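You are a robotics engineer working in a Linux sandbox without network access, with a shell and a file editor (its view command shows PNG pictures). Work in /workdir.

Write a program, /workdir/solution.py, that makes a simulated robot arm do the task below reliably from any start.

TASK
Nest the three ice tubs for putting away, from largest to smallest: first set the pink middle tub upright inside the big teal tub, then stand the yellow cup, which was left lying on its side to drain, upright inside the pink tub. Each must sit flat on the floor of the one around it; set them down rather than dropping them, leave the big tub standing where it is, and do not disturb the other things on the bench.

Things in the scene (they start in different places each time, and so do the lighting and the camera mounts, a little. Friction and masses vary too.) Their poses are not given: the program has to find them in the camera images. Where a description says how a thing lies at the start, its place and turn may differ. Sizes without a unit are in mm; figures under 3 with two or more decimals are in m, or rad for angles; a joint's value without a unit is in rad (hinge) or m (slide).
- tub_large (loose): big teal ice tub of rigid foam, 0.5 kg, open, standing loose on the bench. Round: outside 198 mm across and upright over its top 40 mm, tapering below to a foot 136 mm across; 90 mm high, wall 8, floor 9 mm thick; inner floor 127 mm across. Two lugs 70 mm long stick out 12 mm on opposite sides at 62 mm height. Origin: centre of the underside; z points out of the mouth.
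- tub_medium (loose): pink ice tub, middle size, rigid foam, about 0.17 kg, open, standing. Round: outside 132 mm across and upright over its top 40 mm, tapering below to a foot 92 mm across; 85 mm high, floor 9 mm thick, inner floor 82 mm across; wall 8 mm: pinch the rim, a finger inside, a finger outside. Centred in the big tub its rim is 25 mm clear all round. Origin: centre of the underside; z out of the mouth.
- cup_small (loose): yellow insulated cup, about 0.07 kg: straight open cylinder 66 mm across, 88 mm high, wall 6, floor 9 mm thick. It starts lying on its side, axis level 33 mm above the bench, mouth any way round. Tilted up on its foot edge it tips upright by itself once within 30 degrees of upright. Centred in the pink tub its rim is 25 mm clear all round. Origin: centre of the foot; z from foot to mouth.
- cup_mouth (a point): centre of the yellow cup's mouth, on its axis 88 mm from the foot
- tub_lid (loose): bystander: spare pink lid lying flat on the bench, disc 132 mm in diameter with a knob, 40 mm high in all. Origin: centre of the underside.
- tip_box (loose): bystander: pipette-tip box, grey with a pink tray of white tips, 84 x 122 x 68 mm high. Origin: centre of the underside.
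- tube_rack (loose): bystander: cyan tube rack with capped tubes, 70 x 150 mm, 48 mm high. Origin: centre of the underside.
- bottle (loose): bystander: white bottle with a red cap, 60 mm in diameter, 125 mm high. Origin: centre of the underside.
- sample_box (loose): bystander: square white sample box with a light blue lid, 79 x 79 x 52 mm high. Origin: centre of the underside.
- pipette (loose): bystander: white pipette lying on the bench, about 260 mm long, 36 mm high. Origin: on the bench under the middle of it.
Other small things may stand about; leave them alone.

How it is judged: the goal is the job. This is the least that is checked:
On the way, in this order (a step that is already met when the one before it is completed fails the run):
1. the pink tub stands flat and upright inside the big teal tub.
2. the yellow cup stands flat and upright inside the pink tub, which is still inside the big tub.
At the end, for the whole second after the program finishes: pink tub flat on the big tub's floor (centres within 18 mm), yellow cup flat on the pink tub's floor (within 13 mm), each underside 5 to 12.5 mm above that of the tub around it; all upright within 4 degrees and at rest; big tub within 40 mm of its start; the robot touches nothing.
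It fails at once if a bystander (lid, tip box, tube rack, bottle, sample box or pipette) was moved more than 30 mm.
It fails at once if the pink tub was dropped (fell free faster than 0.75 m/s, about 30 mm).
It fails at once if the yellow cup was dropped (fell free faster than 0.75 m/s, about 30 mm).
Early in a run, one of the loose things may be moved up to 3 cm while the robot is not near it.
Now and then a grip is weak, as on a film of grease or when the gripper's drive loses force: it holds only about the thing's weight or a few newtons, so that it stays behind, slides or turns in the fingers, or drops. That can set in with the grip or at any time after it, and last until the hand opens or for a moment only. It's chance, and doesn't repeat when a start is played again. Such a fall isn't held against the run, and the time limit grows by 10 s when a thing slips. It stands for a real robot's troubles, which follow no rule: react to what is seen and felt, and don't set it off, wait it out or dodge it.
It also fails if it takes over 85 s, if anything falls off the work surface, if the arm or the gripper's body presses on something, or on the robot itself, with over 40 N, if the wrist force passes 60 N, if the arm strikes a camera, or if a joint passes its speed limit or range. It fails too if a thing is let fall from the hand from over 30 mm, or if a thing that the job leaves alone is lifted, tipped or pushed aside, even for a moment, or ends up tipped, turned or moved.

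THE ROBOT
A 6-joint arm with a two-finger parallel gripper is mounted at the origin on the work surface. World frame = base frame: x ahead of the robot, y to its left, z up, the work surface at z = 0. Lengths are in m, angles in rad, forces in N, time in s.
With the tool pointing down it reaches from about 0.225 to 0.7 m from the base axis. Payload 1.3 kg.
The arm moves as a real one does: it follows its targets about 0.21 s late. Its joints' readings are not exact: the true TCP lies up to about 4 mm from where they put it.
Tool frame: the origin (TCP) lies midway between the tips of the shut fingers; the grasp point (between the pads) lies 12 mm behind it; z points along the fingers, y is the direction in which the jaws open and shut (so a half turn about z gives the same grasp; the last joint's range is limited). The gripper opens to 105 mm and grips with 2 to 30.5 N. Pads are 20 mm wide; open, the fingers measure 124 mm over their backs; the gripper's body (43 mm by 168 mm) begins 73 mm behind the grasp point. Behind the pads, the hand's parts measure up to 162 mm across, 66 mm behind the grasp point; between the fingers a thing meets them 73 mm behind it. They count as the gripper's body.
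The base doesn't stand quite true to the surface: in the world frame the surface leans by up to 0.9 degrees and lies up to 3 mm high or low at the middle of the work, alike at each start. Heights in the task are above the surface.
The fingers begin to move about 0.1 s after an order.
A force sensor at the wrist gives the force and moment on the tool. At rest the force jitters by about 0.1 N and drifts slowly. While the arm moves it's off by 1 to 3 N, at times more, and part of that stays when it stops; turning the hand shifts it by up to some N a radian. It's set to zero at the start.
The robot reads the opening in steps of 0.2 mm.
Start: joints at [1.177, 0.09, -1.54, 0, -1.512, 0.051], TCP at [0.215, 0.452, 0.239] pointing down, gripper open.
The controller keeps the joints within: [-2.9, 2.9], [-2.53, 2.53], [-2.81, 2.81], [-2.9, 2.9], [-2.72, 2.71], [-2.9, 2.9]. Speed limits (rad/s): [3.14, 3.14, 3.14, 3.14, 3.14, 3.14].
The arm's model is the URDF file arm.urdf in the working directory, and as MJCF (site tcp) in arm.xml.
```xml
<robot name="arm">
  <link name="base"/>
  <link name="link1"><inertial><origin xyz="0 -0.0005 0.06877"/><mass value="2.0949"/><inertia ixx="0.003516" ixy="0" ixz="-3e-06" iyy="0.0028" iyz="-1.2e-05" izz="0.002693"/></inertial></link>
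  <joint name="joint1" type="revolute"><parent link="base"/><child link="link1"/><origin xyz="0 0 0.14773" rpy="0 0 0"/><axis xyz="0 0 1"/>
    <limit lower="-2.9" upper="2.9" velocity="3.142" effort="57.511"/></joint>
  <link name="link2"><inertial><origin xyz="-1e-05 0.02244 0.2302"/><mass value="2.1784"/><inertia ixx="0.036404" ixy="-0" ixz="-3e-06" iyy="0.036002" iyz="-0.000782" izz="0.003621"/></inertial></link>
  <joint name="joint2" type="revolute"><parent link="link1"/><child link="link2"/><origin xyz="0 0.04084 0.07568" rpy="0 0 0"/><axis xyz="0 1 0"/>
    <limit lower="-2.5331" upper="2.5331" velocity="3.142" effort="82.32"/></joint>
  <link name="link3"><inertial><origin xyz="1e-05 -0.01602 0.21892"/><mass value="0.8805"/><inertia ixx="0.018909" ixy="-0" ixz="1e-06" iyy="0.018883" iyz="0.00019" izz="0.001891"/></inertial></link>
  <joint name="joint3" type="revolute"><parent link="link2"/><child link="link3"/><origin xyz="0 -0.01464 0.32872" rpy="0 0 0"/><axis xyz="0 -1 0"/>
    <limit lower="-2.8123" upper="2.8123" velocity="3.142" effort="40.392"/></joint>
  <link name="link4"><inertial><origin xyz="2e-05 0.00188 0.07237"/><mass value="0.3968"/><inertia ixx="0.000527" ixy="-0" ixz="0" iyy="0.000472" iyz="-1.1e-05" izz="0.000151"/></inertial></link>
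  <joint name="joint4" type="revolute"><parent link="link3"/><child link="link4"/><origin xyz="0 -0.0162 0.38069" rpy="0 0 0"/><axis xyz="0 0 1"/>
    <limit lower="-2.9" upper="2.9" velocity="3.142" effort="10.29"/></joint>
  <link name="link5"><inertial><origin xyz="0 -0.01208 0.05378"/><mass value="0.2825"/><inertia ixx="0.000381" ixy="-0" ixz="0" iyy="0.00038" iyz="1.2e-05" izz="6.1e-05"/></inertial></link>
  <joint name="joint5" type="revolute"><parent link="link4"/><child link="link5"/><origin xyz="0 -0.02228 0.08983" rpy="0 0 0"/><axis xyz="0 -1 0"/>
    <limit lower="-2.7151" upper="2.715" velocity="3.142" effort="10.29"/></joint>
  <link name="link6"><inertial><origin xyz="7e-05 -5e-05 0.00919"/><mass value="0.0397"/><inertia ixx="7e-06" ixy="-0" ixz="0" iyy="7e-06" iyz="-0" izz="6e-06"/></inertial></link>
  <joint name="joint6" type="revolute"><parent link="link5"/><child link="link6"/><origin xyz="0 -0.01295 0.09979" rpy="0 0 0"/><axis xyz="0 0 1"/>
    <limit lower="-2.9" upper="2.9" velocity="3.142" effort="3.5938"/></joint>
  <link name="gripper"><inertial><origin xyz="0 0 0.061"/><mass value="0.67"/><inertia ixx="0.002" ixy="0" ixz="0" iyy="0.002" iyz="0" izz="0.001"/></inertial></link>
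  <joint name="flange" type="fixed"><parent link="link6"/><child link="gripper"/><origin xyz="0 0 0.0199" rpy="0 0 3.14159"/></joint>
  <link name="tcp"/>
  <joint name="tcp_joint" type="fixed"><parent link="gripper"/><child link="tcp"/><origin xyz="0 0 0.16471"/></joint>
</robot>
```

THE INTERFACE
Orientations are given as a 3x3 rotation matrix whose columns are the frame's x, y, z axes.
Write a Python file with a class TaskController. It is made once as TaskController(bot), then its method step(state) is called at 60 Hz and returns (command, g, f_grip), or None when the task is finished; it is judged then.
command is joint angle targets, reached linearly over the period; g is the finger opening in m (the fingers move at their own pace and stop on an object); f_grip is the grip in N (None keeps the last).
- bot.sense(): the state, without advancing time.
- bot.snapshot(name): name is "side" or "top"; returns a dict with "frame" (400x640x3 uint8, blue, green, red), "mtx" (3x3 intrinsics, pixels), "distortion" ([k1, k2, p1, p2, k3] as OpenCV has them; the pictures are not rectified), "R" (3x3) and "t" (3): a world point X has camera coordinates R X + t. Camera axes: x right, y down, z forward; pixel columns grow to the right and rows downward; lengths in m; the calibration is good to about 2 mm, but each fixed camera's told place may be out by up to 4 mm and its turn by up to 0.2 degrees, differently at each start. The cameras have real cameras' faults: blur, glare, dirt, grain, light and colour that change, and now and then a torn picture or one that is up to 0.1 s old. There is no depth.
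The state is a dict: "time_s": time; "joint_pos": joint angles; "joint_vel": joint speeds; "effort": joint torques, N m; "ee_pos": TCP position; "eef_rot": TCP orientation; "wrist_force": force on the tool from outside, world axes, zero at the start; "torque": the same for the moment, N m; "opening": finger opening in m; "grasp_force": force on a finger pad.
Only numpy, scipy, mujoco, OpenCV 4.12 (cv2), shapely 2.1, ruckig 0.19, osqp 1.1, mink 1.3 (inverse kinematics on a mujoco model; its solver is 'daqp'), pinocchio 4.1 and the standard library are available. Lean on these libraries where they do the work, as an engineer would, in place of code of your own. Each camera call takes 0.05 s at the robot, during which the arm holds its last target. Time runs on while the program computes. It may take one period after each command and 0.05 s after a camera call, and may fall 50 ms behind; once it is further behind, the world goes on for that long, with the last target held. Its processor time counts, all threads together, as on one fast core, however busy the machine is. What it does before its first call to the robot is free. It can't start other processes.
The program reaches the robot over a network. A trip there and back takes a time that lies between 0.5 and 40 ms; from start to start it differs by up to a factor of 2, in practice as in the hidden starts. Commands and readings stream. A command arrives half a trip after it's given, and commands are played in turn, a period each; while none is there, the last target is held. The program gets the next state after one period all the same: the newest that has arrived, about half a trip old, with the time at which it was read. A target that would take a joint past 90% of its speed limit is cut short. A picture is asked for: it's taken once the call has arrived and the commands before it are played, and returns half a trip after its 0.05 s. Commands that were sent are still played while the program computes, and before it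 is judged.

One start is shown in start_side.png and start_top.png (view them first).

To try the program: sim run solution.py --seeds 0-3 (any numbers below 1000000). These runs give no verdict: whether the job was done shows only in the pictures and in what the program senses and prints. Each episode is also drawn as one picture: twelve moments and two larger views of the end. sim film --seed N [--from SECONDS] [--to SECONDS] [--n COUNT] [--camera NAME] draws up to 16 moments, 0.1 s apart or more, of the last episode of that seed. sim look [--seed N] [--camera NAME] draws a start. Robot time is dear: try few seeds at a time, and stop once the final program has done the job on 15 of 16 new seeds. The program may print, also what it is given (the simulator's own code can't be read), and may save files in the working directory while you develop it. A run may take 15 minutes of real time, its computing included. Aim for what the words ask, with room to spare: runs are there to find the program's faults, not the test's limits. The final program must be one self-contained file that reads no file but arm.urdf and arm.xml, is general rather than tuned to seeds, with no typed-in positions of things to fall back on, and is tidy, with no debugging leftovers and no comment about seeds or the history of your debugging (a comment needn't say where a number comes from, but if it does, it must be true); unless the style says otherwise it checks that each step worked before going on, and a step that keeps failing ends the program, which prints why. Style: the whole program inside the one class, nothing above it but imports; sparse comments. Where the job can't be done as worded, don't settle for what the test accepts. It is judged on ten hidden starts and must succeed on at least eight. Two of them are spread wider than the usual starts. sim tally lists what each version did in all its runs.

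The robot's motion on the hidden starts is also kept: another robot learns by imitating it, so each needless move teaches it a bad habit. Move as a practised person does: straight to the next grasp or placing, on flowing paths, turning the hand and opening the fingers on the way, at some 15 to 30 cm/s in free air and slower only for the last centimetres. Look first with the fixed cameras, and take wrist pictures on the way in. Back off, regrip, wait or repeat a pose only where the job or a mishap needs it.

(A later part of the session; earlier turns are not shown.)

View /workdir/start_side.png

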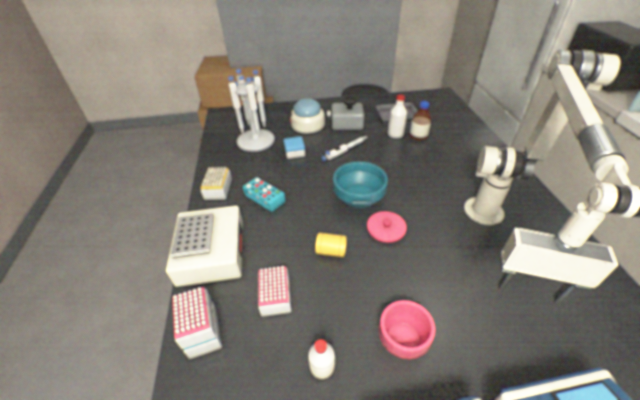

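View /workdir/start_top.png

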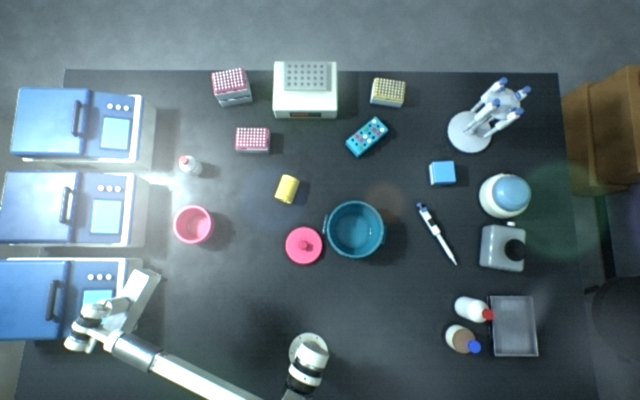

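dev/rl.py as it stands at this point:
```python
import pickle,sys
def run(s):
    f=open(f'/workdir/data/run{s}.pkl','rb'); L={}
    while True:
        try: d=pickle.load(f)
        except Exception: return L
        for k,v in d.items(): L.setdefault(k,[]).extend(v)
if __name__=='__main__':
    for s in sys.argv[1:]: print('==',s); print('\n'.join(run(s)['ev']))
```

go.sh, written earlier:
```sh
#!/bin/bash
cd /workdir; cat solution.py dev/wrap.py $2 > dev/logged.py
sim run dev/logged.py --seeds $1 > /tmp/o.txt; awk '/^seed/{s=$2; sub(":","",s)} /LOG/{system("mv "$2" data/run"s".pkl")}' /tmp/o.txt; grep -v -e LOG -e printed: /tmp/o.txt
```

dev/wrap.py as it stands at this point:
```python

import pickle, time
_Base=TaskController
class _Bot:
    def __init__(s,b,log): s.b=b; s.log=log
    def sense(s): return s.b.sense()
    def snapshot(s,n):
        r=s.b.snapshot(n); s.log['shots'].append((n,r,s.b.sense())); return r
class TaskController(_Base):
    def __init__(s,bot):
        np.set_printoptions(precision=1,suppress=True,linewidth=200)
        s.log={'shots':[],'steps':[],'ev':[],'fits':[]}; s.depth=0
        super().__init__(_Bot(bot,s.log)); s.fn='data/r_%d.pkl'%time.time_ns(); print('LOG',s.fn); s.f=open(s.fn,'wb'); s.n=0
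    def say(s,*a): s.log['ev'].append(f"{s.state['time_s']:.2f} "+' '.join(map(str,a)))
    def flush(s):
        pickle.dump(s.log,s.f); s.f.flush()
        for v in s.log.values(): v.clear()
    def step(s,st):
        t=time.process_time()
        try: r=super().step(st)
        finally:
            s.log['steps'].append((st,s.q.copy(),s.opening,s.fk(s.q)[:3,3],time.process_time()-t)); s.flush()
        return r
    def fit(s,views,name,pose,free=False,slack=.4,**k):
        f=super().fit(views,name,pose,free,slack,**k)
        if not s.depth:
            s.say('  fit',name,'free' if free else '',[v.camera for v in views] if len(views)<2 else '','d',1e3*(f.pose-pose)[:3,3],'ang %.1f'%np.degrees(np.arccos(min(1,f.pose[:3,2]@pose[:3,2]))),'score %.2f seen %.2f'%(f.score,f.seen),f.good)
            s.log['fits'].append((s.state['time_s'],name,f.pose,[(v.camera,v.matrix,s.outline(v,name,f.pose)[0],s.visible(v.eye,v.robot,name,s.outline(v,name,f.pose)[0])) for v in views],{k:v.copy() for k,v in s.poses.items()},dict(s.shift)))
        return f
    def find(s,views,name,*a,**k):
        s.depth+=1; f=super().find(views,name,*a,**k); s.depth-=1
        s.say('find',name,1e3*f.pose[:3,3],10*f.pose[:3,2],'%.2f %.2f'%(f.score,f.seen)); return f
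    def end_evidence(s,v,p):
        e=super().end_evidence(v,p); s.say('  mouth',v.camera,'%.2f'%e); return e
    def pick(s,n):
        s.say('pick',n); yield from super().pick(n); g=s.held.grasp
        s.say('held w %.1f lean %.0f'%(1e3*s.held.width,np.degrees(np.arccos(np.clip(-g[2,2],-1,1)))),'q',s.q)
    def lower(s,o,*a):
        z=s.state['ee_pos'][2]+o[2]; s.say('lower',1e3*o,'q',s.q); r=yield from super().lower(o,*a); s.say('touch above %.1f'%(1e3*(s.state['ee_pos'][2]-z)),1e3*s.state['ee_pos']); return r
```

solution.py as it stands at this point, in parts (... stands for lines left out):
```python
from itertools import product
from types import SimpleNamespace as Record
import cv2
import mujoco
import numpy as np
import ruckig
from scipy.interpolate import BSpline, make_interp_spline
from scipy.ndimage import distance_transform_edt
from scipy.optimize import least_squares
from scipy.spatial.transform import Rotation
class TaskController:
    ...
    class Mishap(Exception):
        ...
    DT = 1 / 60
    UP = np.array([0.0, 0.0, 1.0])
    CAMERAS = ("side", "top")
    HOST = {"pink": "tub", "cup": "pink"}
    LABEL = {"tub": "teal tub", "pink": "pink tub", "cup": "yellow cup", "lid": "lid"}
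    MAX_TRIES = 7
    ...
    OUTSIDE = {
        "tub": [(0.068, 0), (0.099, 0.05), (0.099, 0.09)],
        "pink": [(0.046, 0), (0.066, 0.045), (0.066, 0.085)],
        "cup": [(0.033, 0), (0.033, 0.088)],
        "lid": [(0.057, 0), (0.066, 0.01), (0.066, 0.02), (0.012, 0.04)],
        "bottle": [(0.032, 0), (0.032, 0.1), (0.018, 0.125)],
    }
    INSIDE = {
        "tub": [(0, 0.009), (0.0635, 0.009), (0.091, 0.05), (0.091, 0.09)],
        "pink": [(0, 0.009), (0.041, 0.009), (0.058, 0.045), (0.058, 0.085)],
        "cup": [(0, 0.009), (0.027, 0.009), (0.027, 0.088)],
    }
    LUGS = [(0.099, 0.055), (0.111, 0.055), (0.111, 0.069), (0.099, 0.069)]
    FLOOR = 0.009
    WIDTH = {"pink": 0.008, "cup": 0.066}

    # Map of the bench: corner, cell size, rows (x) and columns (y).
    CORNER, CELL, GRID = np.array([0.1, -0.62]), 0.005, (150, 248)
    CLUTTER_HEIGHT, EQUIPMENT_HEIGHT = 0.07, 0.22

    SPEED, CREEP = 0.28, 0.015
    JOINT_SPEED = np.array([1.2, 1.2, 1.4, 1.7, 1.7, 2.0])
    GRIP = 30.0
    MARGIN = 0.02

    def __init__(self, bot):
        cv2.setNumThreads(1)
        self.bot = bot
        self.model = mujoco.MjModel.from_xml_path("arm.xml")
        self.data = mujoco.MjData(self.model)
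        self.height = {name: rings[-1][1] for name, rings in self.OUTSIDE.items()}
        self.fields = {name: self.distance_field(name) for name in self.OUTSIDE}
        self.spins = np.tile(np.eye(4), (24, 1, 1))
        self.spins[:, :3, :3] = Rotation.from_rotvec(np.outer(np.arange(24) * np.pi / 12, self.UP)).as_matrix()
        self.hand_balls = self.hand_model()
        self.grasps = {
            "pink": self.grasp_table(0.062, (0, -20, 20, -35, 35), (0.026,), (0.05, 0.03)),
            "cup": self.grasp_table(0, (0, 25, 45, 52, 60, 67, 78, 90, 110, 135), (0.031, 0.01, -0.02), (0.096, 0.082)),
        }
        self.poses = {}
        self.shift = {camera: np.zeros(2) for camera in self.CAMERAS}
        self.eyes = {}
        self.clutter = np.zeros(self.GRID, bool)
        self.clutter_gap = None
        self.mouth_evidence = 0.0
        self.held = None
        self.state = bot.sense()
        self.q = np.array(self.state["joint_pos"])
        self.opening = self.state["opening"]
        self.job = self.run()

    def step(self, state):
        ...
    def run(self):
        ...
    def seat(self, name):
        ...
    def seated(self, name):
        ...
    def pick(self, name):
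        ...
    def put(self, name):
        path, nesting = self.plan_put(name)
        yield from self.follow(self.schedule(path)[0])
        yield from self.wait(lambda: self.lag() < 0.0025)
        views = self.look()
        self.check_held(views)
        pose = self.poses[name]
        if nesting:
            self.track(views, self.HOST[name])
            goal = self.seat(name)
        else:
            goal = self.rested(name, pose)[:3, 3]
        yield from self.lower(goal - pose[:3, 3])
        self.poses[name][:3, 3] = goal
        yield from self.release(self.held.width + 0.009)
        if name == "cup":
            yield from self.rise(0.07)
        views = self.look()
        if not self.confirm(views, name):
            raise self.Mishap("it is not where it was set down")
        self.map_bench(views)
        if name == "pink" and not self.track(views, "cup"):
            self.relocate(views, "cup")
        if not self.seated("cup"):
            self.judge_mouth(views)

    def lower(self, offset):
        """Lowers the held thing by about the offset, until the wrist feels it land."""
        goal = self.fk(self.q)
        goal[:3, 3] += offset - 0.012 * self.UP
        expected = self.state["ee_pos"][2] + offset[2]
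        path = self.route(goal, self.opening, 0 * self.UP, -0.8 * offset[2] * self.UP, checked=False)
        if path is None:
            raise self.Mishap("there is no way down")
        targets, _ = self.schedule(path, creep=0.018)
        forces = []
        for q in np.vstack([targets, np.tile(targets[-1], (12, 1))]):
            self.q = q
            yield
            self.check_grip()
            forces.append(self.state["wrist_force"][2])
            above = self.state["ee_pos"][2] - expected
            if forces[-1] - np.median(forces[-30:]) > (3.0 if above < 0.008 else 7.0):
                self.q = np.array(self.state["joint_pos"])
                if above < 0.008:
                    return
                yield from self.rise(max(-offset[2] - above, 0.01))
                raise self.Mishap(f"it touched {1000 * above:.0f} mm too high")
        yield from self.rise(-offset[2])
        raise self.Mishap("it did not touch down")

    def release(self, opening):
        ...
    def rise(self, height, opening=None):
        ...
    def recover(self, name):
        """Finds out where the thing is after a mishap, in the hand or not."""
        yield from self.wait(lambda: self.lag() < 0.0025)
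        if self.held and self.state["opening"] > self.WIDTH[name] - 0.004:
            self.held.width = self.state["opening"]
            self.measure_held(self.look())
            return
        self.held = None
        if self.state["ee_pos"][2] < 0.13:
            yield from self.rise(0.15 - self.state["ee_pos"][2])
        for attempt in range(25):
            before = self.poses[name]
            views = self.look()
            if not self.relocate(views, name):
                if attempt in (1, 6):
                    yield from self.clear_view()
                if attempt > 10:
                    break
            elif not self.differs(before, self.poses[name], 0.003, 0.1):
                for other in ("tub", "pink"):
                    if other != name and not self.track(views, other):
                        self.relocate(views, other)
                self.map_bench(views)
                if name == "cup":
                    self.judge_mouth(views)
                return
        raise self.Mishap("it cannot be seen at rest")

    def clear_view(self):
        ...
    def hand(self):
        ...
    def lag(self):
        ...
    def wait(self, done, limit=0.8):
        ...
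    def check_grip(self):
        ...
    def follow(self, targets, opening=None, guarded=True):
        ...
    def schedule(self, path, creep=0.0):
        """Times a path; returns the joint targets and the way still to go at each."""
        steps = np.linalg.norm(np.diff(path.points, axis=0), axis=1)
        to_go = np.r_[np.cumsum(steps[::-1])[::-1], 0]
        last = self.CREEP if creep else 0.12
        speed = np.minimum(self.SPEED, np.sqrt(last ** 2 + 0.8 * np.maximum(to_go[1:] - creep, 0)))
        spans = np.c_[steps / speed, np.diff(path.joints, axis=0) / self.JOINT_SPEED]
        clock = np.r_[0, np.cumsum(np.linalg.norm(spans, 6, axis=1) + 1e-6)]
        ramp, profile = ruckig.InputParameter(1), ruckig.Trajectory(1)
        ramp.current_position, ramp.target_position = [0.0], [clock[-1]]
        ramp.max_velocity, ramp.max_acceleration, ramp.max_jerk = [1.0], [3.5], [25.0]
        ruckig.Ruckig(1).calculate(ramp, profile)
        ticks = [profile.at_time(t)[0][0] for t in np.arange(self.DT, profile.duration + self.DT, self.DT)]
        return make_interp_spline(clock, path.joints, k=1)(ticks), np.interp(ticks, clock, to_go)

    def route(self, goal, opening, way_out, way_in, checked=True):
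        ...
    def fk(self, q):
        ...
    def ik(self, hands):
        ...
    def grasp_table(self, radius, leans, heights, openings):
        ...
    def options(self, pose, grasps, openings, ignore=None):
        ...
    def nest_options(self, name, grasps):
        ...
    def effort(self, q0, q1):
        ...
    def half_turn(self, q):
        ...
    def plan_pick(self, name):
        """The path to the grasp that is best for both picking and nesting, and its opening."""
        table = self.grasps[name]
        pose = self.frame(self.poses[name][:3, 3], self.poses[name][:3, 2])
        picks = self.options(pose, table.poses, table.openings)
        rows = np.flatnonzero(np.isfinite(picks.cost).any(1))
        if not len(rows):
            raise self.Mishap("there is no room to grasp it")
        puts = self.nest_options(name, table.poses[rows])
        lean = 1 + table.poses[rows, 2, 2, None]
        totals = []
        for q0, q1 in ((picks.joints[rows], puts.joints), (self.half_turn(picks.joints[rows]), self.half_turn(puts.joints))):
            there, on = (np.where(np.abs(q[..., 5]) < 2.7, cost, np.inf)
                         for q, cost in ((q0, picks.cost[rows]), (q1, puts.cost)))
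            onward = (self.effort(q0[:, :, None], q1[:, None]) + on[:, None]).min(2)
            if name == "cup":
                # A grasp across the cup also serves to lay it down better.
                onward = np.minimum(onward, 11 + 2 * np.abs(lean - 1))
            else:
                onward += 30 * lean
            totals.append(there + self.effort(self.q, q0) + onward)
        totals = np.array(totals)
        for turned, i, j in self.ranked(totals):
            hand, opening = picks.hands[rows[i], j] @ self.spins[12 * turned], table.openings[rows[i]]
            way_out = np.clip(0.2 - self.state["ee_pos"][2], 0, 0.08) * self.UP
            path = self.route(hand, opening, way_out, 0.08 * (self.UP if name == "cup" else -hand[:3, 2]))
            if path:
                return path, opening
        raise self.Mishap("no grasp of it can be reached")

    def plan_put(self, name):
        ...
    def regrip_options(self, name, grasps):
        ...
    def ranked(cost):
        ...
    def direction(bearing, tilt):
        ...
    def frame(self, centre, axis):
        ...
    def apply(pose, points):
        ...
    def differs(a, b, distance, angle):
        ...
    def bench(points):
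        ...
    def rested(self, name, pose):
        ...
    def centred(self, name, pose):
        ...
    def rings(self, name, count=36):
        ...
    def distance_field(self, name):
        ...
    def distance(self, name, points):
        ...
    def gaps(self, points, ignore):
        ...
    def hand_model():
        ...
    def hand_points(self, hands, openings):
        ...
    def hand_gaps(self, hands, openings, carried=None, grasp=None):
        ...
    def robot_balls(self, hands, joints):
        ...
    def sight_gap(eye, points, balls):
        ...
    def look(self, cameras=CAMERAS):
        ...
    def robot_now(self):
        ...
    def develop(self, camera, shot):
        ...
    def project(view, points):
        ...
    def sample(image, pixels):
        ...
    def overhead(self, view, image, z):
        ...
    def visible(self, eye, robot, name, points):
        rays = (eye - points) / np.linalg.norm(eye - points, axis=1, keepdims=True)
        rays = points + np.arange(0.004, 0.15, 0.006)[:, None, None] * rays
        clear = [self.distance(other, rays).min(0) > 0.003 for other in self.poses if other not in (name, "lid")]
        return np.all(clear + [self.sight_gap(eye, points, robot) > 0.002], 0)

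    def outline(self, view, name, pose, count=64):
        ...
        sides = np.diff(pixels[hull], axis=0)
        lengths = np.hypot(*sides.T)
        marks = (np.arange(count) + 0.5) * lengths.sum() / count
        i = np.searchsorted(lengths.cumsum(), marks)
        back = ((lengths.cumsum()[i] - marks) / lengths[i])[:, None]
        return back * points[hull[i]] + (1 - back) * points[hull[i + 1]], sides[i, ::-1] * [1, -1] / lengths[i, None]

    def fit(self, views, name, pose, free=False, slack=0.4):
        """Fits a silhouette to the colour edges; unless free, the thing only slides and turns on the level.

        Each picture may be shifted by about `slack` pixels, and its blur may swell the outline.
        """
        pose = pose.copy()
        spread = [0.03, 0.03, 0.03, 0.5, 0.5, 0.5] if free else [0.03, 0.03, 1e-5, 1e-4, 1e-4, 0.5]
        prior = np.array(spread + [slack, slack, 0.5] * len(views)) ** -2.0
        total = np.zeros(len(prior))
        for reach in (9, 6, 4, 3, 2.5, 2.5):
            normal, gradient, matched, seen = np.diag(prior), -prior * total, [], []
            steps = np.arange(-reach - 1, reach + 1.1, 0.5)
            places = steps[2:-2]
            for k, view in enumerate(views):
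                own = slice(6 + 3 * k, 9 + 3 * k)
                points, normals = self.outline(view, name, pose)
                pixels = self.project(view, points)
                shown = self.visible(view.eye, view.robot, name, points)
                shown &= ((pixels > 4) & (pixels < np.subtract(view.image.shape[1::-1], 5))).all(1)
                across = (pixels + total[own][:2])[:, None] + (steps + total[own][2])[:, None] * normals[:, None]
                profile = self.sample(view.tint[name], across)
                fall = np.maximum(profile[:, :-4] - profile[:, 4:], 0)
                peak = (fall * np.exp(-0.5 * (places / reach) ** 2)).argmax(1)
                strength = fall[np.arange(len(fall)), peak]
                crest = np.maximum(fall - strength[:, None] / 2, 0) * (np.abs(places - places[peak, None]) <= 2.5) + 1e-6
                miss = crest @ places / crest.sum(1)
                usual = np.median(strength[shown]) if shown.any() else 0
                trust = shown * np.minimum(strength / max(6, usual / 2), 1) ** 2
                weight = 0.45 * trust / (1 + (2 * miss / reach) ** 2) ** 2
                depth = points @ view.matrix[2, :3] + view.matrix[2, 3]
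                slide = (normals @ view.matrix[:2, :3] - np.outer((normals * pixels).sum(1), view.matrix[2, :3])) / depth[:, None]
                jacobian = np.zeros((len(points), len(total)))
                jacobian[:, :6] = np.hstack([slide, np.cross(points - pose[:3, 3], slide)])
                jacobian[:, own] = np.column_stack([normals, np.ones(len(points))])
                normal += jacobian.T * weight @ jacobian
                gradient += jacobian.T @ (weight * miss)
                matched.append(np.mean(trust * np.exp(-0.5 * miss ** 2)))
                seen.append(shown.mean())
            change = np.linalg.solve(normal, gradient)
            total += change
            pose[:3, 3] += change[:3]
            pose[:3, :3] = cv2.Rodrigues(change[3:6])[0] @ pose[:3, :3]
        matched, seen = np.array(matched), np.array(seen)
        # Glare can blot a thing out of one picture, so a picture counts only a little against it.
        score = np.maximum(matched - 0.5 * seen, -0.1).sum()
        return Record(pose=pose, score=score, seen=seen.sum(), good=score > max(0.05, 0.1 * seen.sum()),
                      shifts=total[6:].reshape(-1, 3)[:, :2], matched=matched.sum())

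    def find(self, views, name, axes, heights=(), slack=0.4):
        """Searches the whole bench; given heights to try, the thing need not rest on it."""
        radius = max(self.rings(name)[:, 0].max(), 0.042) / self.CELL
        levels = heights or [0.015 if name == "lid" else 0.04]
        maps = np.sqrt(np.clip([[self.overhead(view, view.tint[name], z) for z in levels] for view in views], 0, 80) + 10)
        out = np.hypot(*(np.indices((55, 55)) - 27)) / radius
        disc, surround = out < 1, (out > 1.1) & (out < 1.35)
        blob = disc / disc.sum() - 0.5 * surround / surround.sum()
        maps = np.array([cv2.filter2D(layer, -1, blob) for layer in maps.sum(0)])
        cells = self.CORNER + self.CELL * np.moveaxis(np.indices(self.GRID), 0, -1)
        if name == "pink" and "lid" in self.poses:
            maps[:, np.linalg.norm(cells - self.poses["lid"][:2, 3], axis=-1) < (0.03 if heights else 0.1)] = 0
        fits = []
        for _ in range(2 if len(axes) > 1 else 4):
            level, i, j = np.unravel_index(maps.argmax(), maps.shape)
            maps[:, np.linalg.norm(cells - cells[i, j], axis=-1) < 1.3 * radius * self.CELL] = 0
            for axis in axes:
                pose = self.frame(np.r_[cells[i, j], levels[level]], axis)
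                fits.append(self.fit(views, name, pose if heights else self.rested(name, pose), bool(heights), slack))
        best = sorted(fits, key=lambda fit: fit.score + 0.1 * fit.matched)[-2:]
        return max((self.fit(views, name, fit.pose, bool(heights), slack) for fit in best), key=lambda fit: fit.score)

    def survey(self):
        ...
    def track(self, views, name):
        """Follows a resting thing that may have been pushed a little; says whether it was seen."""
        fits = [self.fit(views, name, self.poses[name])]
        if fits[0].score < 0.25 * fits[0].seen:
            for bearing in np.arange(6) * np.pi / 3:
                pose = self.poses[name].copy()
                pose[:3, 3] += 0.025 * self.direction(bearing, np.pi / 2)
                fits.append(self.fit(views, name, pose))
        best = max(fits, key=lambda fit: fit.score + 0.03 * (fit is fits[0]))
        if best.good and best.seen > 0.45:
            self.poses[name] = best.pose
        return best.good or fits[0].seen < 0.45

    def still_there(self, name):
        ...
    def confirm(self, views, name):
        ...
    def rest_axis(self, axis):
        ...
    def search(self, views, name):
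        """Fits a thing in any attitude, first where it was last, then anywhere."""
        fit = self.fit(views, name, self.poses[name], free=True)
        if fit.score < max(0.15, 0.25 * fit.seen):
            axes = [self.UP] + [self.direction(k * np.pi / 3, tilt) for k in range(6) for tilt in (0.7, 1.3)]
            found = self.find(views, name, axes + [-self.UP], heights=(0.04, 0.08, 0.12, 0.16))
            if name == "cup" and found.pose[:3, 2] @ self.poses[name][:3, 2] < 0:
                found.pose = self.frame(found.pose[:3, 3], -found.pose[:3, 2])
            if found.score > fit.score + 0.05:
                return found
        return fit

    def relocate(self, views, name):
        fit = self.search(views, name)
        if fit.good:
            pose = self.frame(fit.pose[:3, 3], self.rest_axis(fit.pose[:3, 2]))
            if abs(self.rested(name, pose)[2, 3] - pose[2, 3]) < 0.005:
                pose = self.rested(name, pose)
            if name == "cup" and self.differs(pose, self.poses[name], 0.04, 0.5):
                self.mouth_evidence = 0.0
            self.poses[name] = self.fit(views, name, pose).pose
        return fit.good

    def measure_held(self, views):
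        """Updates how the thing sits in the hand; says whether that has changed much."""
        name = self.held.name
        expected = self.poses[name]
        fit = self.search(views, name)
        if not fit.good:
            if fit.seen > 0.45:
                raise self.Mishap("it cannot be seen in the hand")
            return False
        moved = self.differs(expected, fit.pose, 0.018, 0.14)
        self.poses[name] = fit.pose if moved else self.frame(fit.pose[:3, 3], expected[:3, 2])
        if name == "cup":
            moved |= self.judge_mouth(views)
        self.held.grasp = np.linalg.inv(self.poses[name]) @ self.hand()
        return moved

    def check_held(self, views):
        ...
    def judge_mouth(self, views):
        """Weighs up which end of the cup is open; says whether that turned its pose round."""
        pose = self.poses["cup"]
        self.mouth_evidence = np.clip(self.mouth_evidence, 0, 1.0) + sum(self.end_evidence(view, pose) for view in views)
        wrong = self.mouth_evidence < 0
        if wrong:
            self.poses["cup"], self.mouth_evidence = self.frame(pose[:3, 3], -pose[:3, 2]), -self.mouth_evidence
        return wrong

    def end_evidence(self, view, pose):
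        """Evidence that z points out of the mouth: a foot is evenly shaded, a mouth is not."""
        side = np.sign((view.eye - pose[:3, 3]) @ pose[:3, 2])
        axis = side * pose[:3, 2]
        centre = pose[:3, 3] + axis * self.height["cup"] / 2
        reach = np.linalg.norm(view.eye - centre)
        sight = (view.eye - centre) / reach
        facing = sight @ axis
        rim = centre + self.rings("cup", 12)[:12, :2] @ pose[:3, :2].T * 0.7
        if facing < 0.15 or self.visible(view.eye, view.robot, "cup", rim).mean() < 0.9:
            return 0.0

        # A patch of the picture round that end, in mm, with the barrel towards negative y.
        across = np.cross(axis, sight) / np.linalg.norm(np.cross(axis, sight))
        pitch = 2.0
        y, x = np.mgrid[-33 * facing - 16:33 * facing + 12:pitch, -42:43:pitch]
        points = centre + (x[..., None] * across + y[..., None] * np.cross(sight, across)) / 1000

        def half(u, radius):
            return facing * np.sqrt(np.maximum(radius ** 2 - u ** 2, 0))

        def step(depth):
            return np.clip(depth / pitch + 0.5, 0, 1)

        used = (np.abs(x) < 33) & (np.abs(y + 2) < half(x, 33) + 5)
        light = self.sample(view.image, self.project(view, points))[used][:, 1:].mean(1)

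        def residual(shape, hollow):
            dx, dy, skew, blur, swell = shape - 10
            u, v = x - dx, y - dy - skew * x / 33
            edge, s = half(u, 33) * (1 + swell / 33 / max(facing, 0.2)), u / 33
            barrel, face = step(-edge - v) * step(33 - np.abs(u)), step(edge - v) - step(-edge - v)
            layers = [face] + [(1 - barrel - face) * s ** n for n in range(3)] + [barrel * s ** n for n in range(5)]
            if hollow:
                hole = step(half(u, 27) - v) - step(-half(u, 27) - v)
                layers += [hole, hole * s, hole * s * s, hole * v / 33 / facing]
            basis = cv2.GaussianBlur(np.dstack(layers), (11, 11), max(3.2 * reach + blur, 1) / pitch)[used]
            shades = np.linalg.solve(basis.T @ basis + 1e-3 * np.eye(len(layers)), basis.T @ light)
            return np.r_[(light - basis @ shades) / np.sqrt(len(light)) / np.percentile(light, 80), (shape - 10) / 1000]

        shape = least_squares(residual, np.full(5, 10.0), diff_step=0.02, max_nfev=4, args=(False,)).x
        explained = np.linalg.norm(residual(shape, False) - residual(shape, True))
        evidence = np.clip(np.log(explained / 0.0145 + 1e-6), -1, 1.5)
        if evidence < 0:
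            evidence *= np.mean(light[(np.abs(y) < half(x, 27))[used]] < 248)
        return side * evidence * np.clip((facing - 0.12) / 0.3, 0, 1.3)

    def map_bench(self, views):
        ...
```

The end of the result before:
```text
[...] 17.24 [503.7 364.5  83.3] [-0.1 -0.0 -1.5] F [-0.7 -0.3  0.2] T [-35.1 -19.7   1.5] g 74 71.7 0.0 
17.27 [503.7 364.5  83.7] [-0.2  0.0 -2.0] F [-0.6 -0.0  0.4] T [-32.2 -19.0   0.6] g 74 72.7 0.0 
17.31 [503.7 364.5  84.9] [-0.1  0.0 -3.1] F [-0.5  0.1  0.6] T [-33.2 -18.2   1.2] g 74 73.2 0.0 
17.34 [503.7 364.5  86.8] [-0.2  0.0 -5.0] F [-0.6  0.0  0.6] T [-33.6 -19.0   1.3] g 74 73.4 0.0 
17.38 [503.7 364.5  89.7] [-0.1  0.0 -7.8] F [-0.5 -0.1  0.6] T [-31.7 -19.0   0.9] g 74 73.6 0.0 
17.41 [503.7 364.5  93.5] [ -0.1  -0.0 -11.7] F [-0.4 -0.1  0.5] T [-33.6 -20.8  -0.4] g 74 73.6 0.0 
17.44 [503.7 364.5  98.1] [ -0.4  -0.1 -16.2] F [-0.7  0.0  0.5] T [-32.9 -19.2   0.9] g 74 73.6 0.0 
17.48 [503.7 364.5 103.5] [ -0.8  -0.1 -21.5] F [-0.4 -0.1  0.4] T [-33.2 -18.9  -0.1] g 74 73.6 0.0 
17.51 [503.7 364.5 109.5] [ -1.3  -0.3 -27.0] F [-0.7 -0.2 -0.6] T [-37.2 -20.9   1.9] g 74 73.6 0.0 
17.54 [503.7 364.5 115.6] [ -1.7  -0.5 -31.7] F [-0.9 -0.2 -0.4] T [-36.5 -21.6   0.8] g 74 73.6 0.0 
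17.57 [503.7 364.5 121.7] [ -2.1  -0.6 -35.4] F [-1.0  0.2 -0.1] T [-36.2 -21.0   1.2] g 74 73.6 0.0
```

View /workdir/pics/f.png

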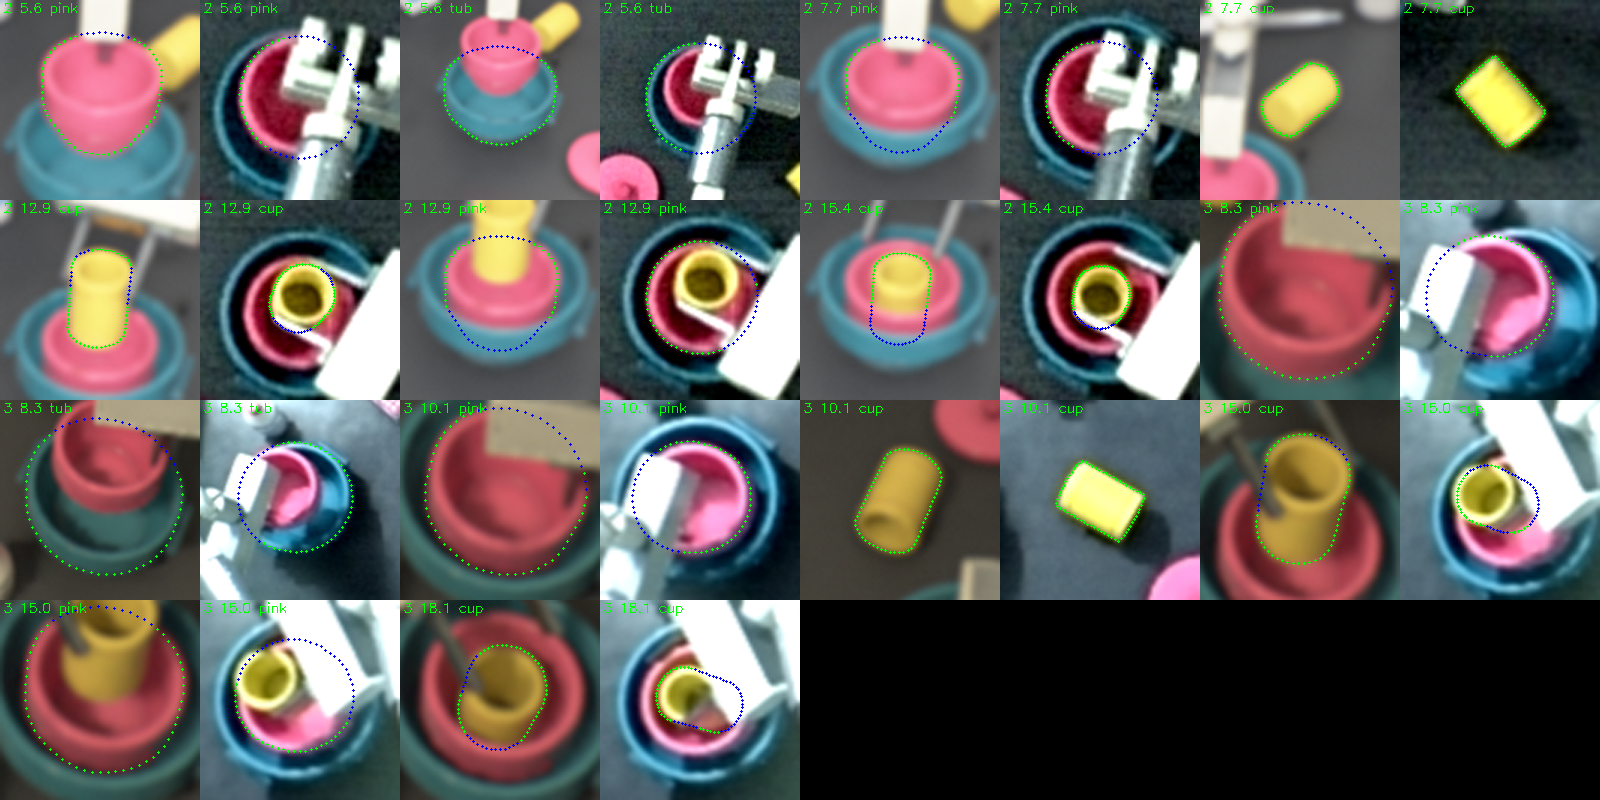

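```bash
cd /workdir; cat > dev/ed.py <<'E'
class Ed:
    def __enter__(s): s.s=open('/workdir/solution.py').read(); return s
    def __call__(s,a,b):
        assert s.s.count(a)==1,(s.s.count(a),a); s.s=s.s.replace(a,b)
    def block(s,a,b,new):
        i=s.s.index(a); j=s.s.index(b,i); s.s=s.s[:i]+new+s.s[j:]
    def __exit__(s,t,*a):
        if t is None: open('/workdir/solution.py','w').write(s.s)
E
cd dev; python - <<'E'
from ed import Ed
with Ed() as r:
    r("0.28, 0.015","0.28, 0.02")
    r("""        forces = []
        for q in np.vstack""","""        loads = []
        for q in np.vstack""")
    r("""            forces.append(self.state["wrist_force"][2])
""","""            loads.append([self.state["wrist_force"][2], *self.state["torque"]])
            change = np.array(loads[-3:]) - np.median(loads[-24:], 0)
            push, moment = change[:, 0], np.linalg.norm(change[:, 1:], axis=1)
""")
    r("""            if forces[-1] - np.median(forces[-30:]) > (3.0 if above < 0.008 else 7.0):
""","""            light_touch = (push > 2).all() or ((push > 0.8) & (moment > 0.06)).all()
            if push[-1] > 5 or light_touch and above < 0.008:
""")
    r("""        spans = np.c_[""","""        heading = np.diff(path.points, axis=0) / (steps[:, None] + 1e-9)
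        radius = steps / (np.linalg.norm(np.gradient(heading, axis=0), axis=1) + 1e-9)
        speed = np.minimum(speed, np.sqrt(0.01 + 1.0 * radius))
        spans = np.c_[""")
    r("""        rays = points + np.arange(0.004, 0.15, 0.006)[:, None, None] * rays
        clear = [self.distance(other, rays).min(0) > 0.003 for""","""        rays = points + np.arange(0.012, 0.15, 0.007)[:, None, None] * rays
        clear = [self.distance(other, rays).min(0) > 0.006 for""")
    r("np.clip(self.mouth_evidence, 0, 1.0) +","0.4 * self.mouth_evidence +")
    r("""    SPEED, CREEP""","""    # How far a fit may move a thing (x, y, z) and turn it (about x, y, z).
    RESTING = (0.03, 0.03, 1e-5, 1e-4, 1e-4, 0.5)
    GRIPPED = (0.01, 0.01, 0.004, 1e-4, 1e-4, 1e-4)
    FREE = (0.03, 0.03, 0.03, 0.5, 0.5, 0.5)

    SPEED, CREEP""")
    r("pose, free=False, slack=0.4)","pose, freedom=RESTING, slack=0.3)")
    r("; unless free, the thing only slides and turns on the level.",", starting from the pose.")
    r("        spread = [0.03, 0.03, 0.03, 0.5, 0.5, 0.5] if free else [0.03, 0.03, 1e-5, 1e-4, 1e-4, 0.5]\n","")
    r("spread + [slack, slack, 0.5] *","freedom + (slack, slack, 0.5) *")
    r.s=r.s.replace("free=True","self.FREE").replace("bool(heights)","freedom")
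    r("        fits = []\n        for _ in range(2 if","        fits, freedom = [], self.FREE if heights else self.RESTING\n        for _ in range(2 if")
    r.block("        fit = self.search(views, name)\n        if not fit.good:","        if name == \"cup\":\n            moved |=","""        fit, free = self.fit(views, name, expected, self.GRIPPED), self.search(views, name)
        moved = free.score > fit.score + 0.04 and self.differs(expected, free.pose, 0.02, 0.14)
        if moved:
            fit = free
        if not fit.good:
            if fit.seen > 0.45:
                raise self.Mishap("it cannot be seen in the hand")
            return False
        self.poses[name] = fit.pose
""")
    r("if fits[0].score < 0.25 * fits[0].seen","if fits[0].score < 0.17 * fits[0].seen")
    r("max(0.15, 0.25 * fit.seen)","max(0.1, 0.2 * fit.seen)")
    r("(0, 25, 45, 52,","(0, 25, 37, 45, 52,")
    r("np.minimum(onward, 11 +","np.minimum(onward + 8 * np.maximum(picks.hands[rows][..., 2, 2] + 0.7, 0), 11 +")
    r("""        light = self.sample(view.image""","""        used[used] = self.sight_gap(view.eye, points[used], view.robot) > -0.002
        light = self.sample(view.image""")
E
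sed -i "s/def fit(s,views,name,pose,free=False,slack=.4,\*\*k)/def fit(s,views,name,pose,free=_Base.RESTING,*a,**k)/; s/pose,free,slack,\*\*k/pose,free,*a,**k/; s/'free' if free else ''/{s.FREE:'free',s.RESTING:'rest',s.GRIPPED:'grip'}[free]/" wrap.py
cat > grip.py <<'E'
import sys; from rl import run
for s in sys.argv[1:]:
    last=None; out=[]
    for st,q,g,p,c in run(s)['steps']:
        k=(st['opening']*1e3,st['grasp_force'])
        if g==0 and (last or k[1]>1):
            if not last or abs(k[0]-last[0])>(.7 if k[1] else 15) or abs(k[1]-last[1])>4: out.append('%.2f:%.1f/%.0f'%(st['time_s'],*k)); last=k
        elif last: last=None; out.append('|')
    print(s,*out)
E
cd ..; python dev/grip.py 2 3; bash dev/go.sh 5,7,8,24; python dev/rl.py 5 7 8 24; python dev/grip.py 5 7 8 24
```

```text
2 3.17:9.5/29 | 10.07:64.6/30 |
3 4.72:12.3/2 4.74:9.3/30 | 12.67:64.6/30 15.12:64.8/21 15.16:64.8/16 17.02:64.6/30 |
seed 5: ran (27.99 s, 0.54 s of it while the program computed)
  peaks (forces smoothed over 0.04 s; joint_speed as a share of its limit): {'wrist_N': 7.64, 'joint_speed': 0.51}
    14.9 s, yellow cup: it does not sit in the hand as planned
    Done: all three are nested.
seed 7: ran (8.28 s, 0.21 s of it while the program computed)
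  peaks (forces smoothed over 0.04 s; joint_speed as a share of its limit): {'wrist_N': 3.19, 'joint_speed': 0.27}
    6.3 s, pink tub: it does not sit in the hand as planned
    6.4 s, pink tub: there is no way to set it down
    6.5 s, pink tub: there is no way to set it down
    6.6 s, pink tub: there is no way to set it down
    6.8 s, pink tub: there is no way to set it down
    6.9 s, pink tub: there is no way to set it down
    7.0 s, pink tub: there is no way to set it down
    Giving up: the pink tub is not in place after 7 tries.
seed 8: ran (17.87 s, 0.46 s of it while the program computed)
  peaks (forces smoothed over 0.04 s; joint_speed as a share of its limit): {'wrist_N': 7.44, 'joint_speed': 0.51}
    Done: all three are nested.
seed 24: ran (21.08 s, 0.49 s of it while the program computed)
  peaks (forces smoothed over 0.04 s; joint_speed as a share of its limit): {'wrist_N': 8.53, 'joint_speed': 0.53}
    Done: all three are nested.
seed 5 drawn, picture: /workdir/pics/film_46_5.png
seed 7 drawn, picture: /workdir/pics/film_46_7.png
seed 8 drawn, picture: /workdir/pics/film_46_8.png
seed 24 drawn, picture: /workdir/pics/film_46_24.png
4 run
== 5
0.12 find tub [ 487.3 -265.5   47.3] [ 0. -0. 10.] 0.82 2.00
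0.12 find lid [399.2  55.6  20. ] [ 0.  0. 10.] 0.87 2.00
0.12 find pink [553.2  73.7  43. ] [ 0. -0. 10.] 0.59 2.00
0.12 find cup [471.3 212.8  32.4] [9.9 1.2 0. ] 0.84 2.00
0.12   mouth side -0.04
0.12   mouth top 0.00
0.12 pick pink
2.45   fit pink rest ['top'] d [15.9 -7.9  0. ] ang 0.0 score 0.35 seen 0.78 True
2.51   fit pink rest  d [16.3 -7.8  0. ] ang 0.0 score 0.64 seen 1.55 True
3.27   fit pink rest ['side'] d [ 0.2 -0.5  0. ] ang 0.0 score 0.28 seen 0.75 True
4.27 held w 7.9 lean 0 q [ 0.2  0.5 -1.4  0.  -1.2  0.8]
6.80   fit pink grip  d [0.5 0.9 1.4] ang 0.0 score 0.35 seen 0.92 True
6.80   fit pink free  d [0.8 0.1 1.4] ang 4.3 score 0.37 seen 0.92 True
6.80   fit tub rest  d [0.7 0.8 0. ] ang 0.0 score 0.36 seen 1.14 True
6.80 lower [ -0.2  -0.5 -95.4] q [-0.4  0.4 -1.3 -0.  -1.4  0.9]
8.20 touch above 1.3 [ 547.5 -250.9   68.5]
8.48   fit pink free  d [-1.2 -3.1  0.2] ang 2.2 score 0.22 seen 0.59 True
8.48   fit pink rest  d [-1.4 -3.9 -0. ] ang 0.0 score 0.21 seen 0.58 True
8.48   fit cup rest  d [-0.3  0.7  0. ] ang 0.1 score 0.76 seen 2.00 True
8.48   mouth side -0.00
8.48   mouth top 0.00
8.48 pick cup
10.79   fit cup rest ['side'] d [-1.5 -1.8  0. ] ang 0.3 score 0.39 seen 0.86 True
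11.86 held w 64.8 lean 60 q [ 0.6 -0.  -2.3 -0.5 -0.5  0.9]
14.88   fit cup grip  d [-0.7  1.  -4.2] ang 0.0 score 0.40 seen 0.91 True
14.88   fit cup free  d [-0.8 -1.4 -7.6] ang 1.7 score 0.44 seen 0.97 True
14.88   mouth side 0.00
14.88   mouth top -0.06
15.00   fit cup grip  d [ 0.  -1.1 -1.5] ang 0.0 score 0.42 seen 0.91 True
15.00   fit cup free  d [-0.  -2.7 -3.4] ang 1.7 score 0.45 seen 0.97 True
15.00   mouth side 0.00
15.00   mouth top 0.06
17.37   fit cup grip  d [-1.6  1.8  2.2] ang 0.0 score 0.62 seen 1.48 True
17.37   fit cup free  d [-2.1  2.5  3.6] ang 2.3 score 0.66 seen 1.56 True
17.37   mouth side 0.90
17.37   mouth top 0.00
17.37 lower [  0.    0.  -33.4] q [-0.3  0.3 -1.7  0.6 -1.  -1.6]
18.33 touch above 1.7 [563.6 -65.2  23.8]
19.43   fit cup free  d [0.4 1.  2.3] ang 2.5 score 0.75 seen 1.69 True
19.43   fit cup rest  d [ 0.3 -0.   0. ] ang 2.4 score 0.74 seen 1.67 True
19.43   mouth side 1.39
19.43   mouth top 0.00
19.43 pick cup
20.79   fit cup rest ['side'] d [ 0.5 -0.4  0. ] ang 0.0 score 0.37 seen 0.81 True
21.81 held w 65.0 lean 45 q [ 0.2  1.1 -0.9 -0.5 -1.8 -0.7]
24.23   fit cup grip  d [ 2.3  2.4 -3.3] ang 0.0 score 0.59 seen 1.50 True
24.23   fit cup free  d [ 1.5  1.8 -4.6] ang 4.5 score 0.65 seen 1.47 True
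24.23   mouth side -0.05
24.23   mouth top 1.95
24.23   fit pink rest  d [0.4 4.3 0. ] ang 0.0 score 0.46 seen 1.12 True
24.23 lower [ -2.1   1.6 -85.7] q [-0.7  0.8 -0.9  0.5 -2.1 -2.4]
25.58 touch above 2.0 [ 482.5 -260.5   92.7]
26.69   fit cup free  d [ 0.4 -4.2 -5.7] ang 5.3 score 0.49 seen 1.14 True
26.69   fit cup rest  d [-0.8 -2.3 -0. ] ang 0.0 score 0.51 seen 1.41 True
== 7
0.12 find tub [ 621.3 -271.    47.9] [-0. -0. 10.] 0.59 2.00
0.12 find lid [350.6  40.1  19.9] [ 0.  0. 10.] 0.95 2.00
0.12 find pink [381.4 391.9  40.4] [-0.  0. 10.] 0.90 2.00
0.12 find cup [648.7  24.8  34.2] [-9.3  3.7  0. ] 0.91 2.00
0.12   mouth side -0.11
0.12   mouth top -0.01
0.12 pick pink
1.57   fit pink rest ['side'] d [ 0.7 -0.7  0. ] ang 0.0 score 0.34 seen 0.89 True
2.59 held w 7.9 lean 0 q [ 0.7  0.4 -1.6 -0.  -1.2 -0.3]
6.29   fit pink grip  d [ 2.5  0.  -0. ] ang 0.0 score 0.39 seen 1.34 True
6.29   fit pink free  d [2.5 4.  4.7] ang 11.5 score 0.49 seen 1.36 True
6.41   fit pink grip  d [ 0.6 -0.2 -0.4] ang 0.0 score 0.47 seen 1.39 True
6.41   fit pink free  d [ 0.5 -0.5 -0.6] ang 0.2 score 0.46 seen 1.36 True
6.53   fit pink grip  d [ 0.  -0.2 -0.2] ang 0.0 score 0.49 seen 1.39 True
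6.53   fit pink free  d [ 0.1 -0.6 -0.6] ang 1.1 score 0.47 seen 1.38 True
6.64   fit pink grip  d [-0.  -0.4 -0.1] ang 0.0 score 0.48 seen 1.39 True
6.64   fit pink free  d [ 0.1 -0.4 -0.1] ang 0.6 score 0.48 seen 1.36 True
6.75   fit pink grip  d [-0.2  0.5  0.1] ang 0.0 score 0.50 seen 1.39 True
6.75   fit pink free  d [-0.2  0.4  0. ] ang 0.7 score 0.49 seen 1.38 True
6.87   fit pink grip  d [ 0.  -0.1  0. ] ang 0.0 score 0.49 seen 1.39 True
6.87   fit pink free  d [-0.  -0.   0.2] ang 0.4 score 0.48 seen 1.38 True
6.98   fit pink grip  d [ 0.1 -0.   0. ] ang 0.0 score 0.49 seen 1.39 True
6.98   fit pink free  d [-0.  -0.2  0.1] ang 0.7 score 0.47 seen 1.36 True
== 8
0.12 find tub [549.5   1.6  45.9] [ 0.  0. 10.] 0.81 2.00
0.12 find lid [355.6   6.   20.1] [ 0.  0. 10.] 0.93 2.00
0.12 find pink [ 347.3 -269.7   44.2] [-0.  0. 10.] 0.92 2.00
0.12 find cup [421.2 176.8  32.4] [-3.8  9.2 -0. ] 0.87 2.00
0.12   mouth side -0.77
0.12   mouth top 0.00
0.12 pick pink
3.30   fit pink rest ['side'] d [16.7  2.7  0. ] ang 0.0 score 0.38 seen 0.84 True
3.36   fit pink rest  d [16.   1.9 -0. ] ang 0.0 score 0.38 seen 0.91 True
4.10   fit pink rest ['side'] d [0.9 1.6 0. ] ang 0.0 score 0.44 seen 0.97 True
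5.10 held w 10.1 lean 0 q [-0.5  0.2 -1.8  0.  -1.1  0.8]
7.58   fit pink grip  d [-1.6 -6.2  1.2] ang 0.0 score 0.46 seen 1.06 True
7.58   fit pink free  d [-1.1 -5.   3.3] ang 3.9 score 0.47 seen 1.06 True
7.58   fit tub rest  d [-0.3 -1.3 -0. ] ang 0.0 score 0.26 seen 1.17 True
7.58 lower [  0.7   5.  -95.4] q [ 0.1  0.5 -1.3 -0.  -1.4  1.4]
9.08 touch above 0.6 [610.6  22.5  66.5]
9.38   fit pink free  d [-0.8  0.5  3.6] ang 4.1 score 0.33 seen 0.77 True
9.38   fit pink rest  d [-1.3 -1.1  0. ] ang 0.0 score 0.34 seen 0.77 True
9.38   fit cup rest  d [-0.3  0.4 -0. ] ang 0.3 score 0.86 seen 2.00 True
9.38   mouth side 0.79
9.38   mouth top 0.00
9.38 pick cup
10.86   fit cup rest ['side'] d [ 0.   0.1 -0. ] ang 0.8 score 0.38 seen 1.00 True
11.82 held w 64.6 lean 60 q [ 0.1  0.3 -1.8  0.5 -1.2  1. ]
14.16   fit cup grip  d [-2.1 -4.1 -3.3] ang 0.0 score 0.45 seen 0.97 True
14.16   fit cup free  d [-1.5 -4.6 -4.4] ang 1.9 score 0.48 seen 1.00 True
14.16   mouth side 0.00
14.16   mouth top -0.03
14.16   fit pink rest  d [ 1.4 -0.6  0. ] ang 0.0 score 0.34 seen 0.91 True
14.16 lower [  3.3   2.5 -85.8] q [ 0.5  0.2 -2.  -1.2 -1.2  2.1]
15.47 touch above 3.0 [556.5  -6.7  94.3]
16.57   fit cup free  d [ 1.5 -2.4  0.3] ang 3.0 score 0.37 seen 0.78 True
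16.57   fit cup rest  d [ 0.8 -1.3 -0. ] ang 0.0 score 0.33 seen 0.84 True
== 24
0.11 find tub [622.1 -62.2  46.6] [-0.  0. 10.] 0.67 2.00
0.11 find lid [337.5  -7.5  20.1] [ 0.  0. 10.] 0.99 2.00
0.11 find pink [568.7 235.7  42. ] [ 0.  0. 10.] 0.91 2.00
0.11 find cup [ 493.9 -206.3   35. ] [-1.8  9.8  0. ] 0.86 1.78
0.11   mouth side 1.62
0.11   mouth top 0.00
0.11 pick pink
2.18   fit pink rest ['top'] d [1.1 0.8 0. ] ang 0.0 score 0.38 seen 0.80 True
3.17 held w 9.0 lean 0 q [ 0.5  0.7 -1.2 -0.  -1.3  0.8]
5.60   fit pink grip  d [1.5 3.1 1.8] ang 0.0 score 0.46 seen 1.03 True
5.60   fit pink free  d [1.6 2.5 1.6] ang 3.8 score 0.47 seen 1.03 True
5.60   fit tub rest  d [ 0.7 -2.  -0. ] ang 0.0 score 0.25 seen 1.17 True
5.60 lower [ -1.   -5.8 -95.9] q [-0.   0.7 -1.  -0.  -1.5  1. ]
7.00 touch above 1.3 [675.1 -37.1  67.1]
7.28   fit pink free  d [ 1.3 -3.2  2. ] ang 4.9 score 0.32 seen 0.69 True
7.28   fit pink rest  d [-0.1 -2.1  0. ] ang 0.0 score 0.31 seen 0.69 True
7.28   fit cup rest  d [ 0.1 -0.4 -0. ] ang 0.1 score 0.85 seen 1.78 True
7.28   mouth side 1.63
7.28   mouth top 0.00
7.28 pick cup
8.88   fit cup rest ['side'] d [-0.5  2.8 -0. ] ang 1.9 score 0.34 seen 0.70 True
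9.89 held w 64.8 lean 67 q [-0.1  0.2 -1.9 -0.5 -0.9  1.6]
12.07   fit cup grip  d [-1.5  3.1 -2.7] ang 0.0 score 0.67 seen 1.53 True
12.07   fit cup free  d [-1.4  2.7 -3.5] ang 1.1 score 0.67 seen 1.55 True
12.07   mouth side 0.55
12.07   mouth top 1.95
12.07   fit pink rest  d [-13.2 -10.9   0. ] ang 0.0 score 0.37 seen 0.88 True
12.07 lower [-11.6 -14.  -86.6] q [-0.5  0.5 -1.5  1.2 -1.4  1.2]
13.42 touch above 2.3 [615.1 -73.2  93.9]
14.52   fit cup free  d [ 0.2 -0.  -0.5] ang 0.3 score 0.56 seen 1.41 True
14.52   fit cup rest  d [ 0.3  0.2 -0. ] ang 0.0 score 0.56 seen 1.41 True
14.52 pick pink
15.68   fit pink rest ['side'] d [-0.6 -1.9 -0. ] ang 0.0 score 0.28 seen 0.64 True
16.78 held w 9.2 lean 0 q [-0.1  0.7 -1.1 -0.  -1.3  1.5]
18.10   fit pink grip  d [-0.1  0.8  1.4] ang 0.0 score 0.44 seen 1.00 True
18.10   fit pink free  d [ 0.5 -0.9  0.6] ang 5.6 score 0.47 seen 1.00 True
18.10   fit tub rest  d [-11.8 -10.3   0. ] ang 0.0 score 0.26 seen 1.09 True
18.10 lower [-11.8 -11.1 -95.4] q [-0.1  0.7 -0.9 -0.  -1.5  1.5]
19.50 touch above 1.5 [673.2 -75.5  68.1]
19.78   fit pink free  d [ 2.3 -3.6  0.5] ang 8.2 score 0.30 seen 0.69 True
19.78   fit pink rest  d [-0.3 -0.4 -0. ] ang 0.0 score 0.29 seen 0.69 True
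19.78   fit cup rest  d [ 2.3  5.3 -0. ] ang 0.0 score 0.21 seen 0.50 True
5 4.25:8.8/2 4.27:7.9/30 | 11.86:64.8/30 | 21.81:65.0/30 |
7 2.59:7.9/30
8 5.05:19.8/2 5.07:16.1/0 5.08:12.3/0 5.10:10.1/28 5.12:8.8/29 5.13:8.6/33 | 11.82:64.6/30 |
24 3.17:9.0/22 3.18:8.8/30 | 9.59:96.1/2 9.72:94.4/1 9.74:92.2/2 9.76:89.7/2 9.78:86.7/3 9.79:83.6/3 9.81:80.2/3 9.82:76.7/3 9.84:73.2/3 9.86:69.5/3 9.88:65.9/3 9.89:64.8/35 10.19:64.8/31 | 16.77:10.6/1 16.78:9.2/28 |
```

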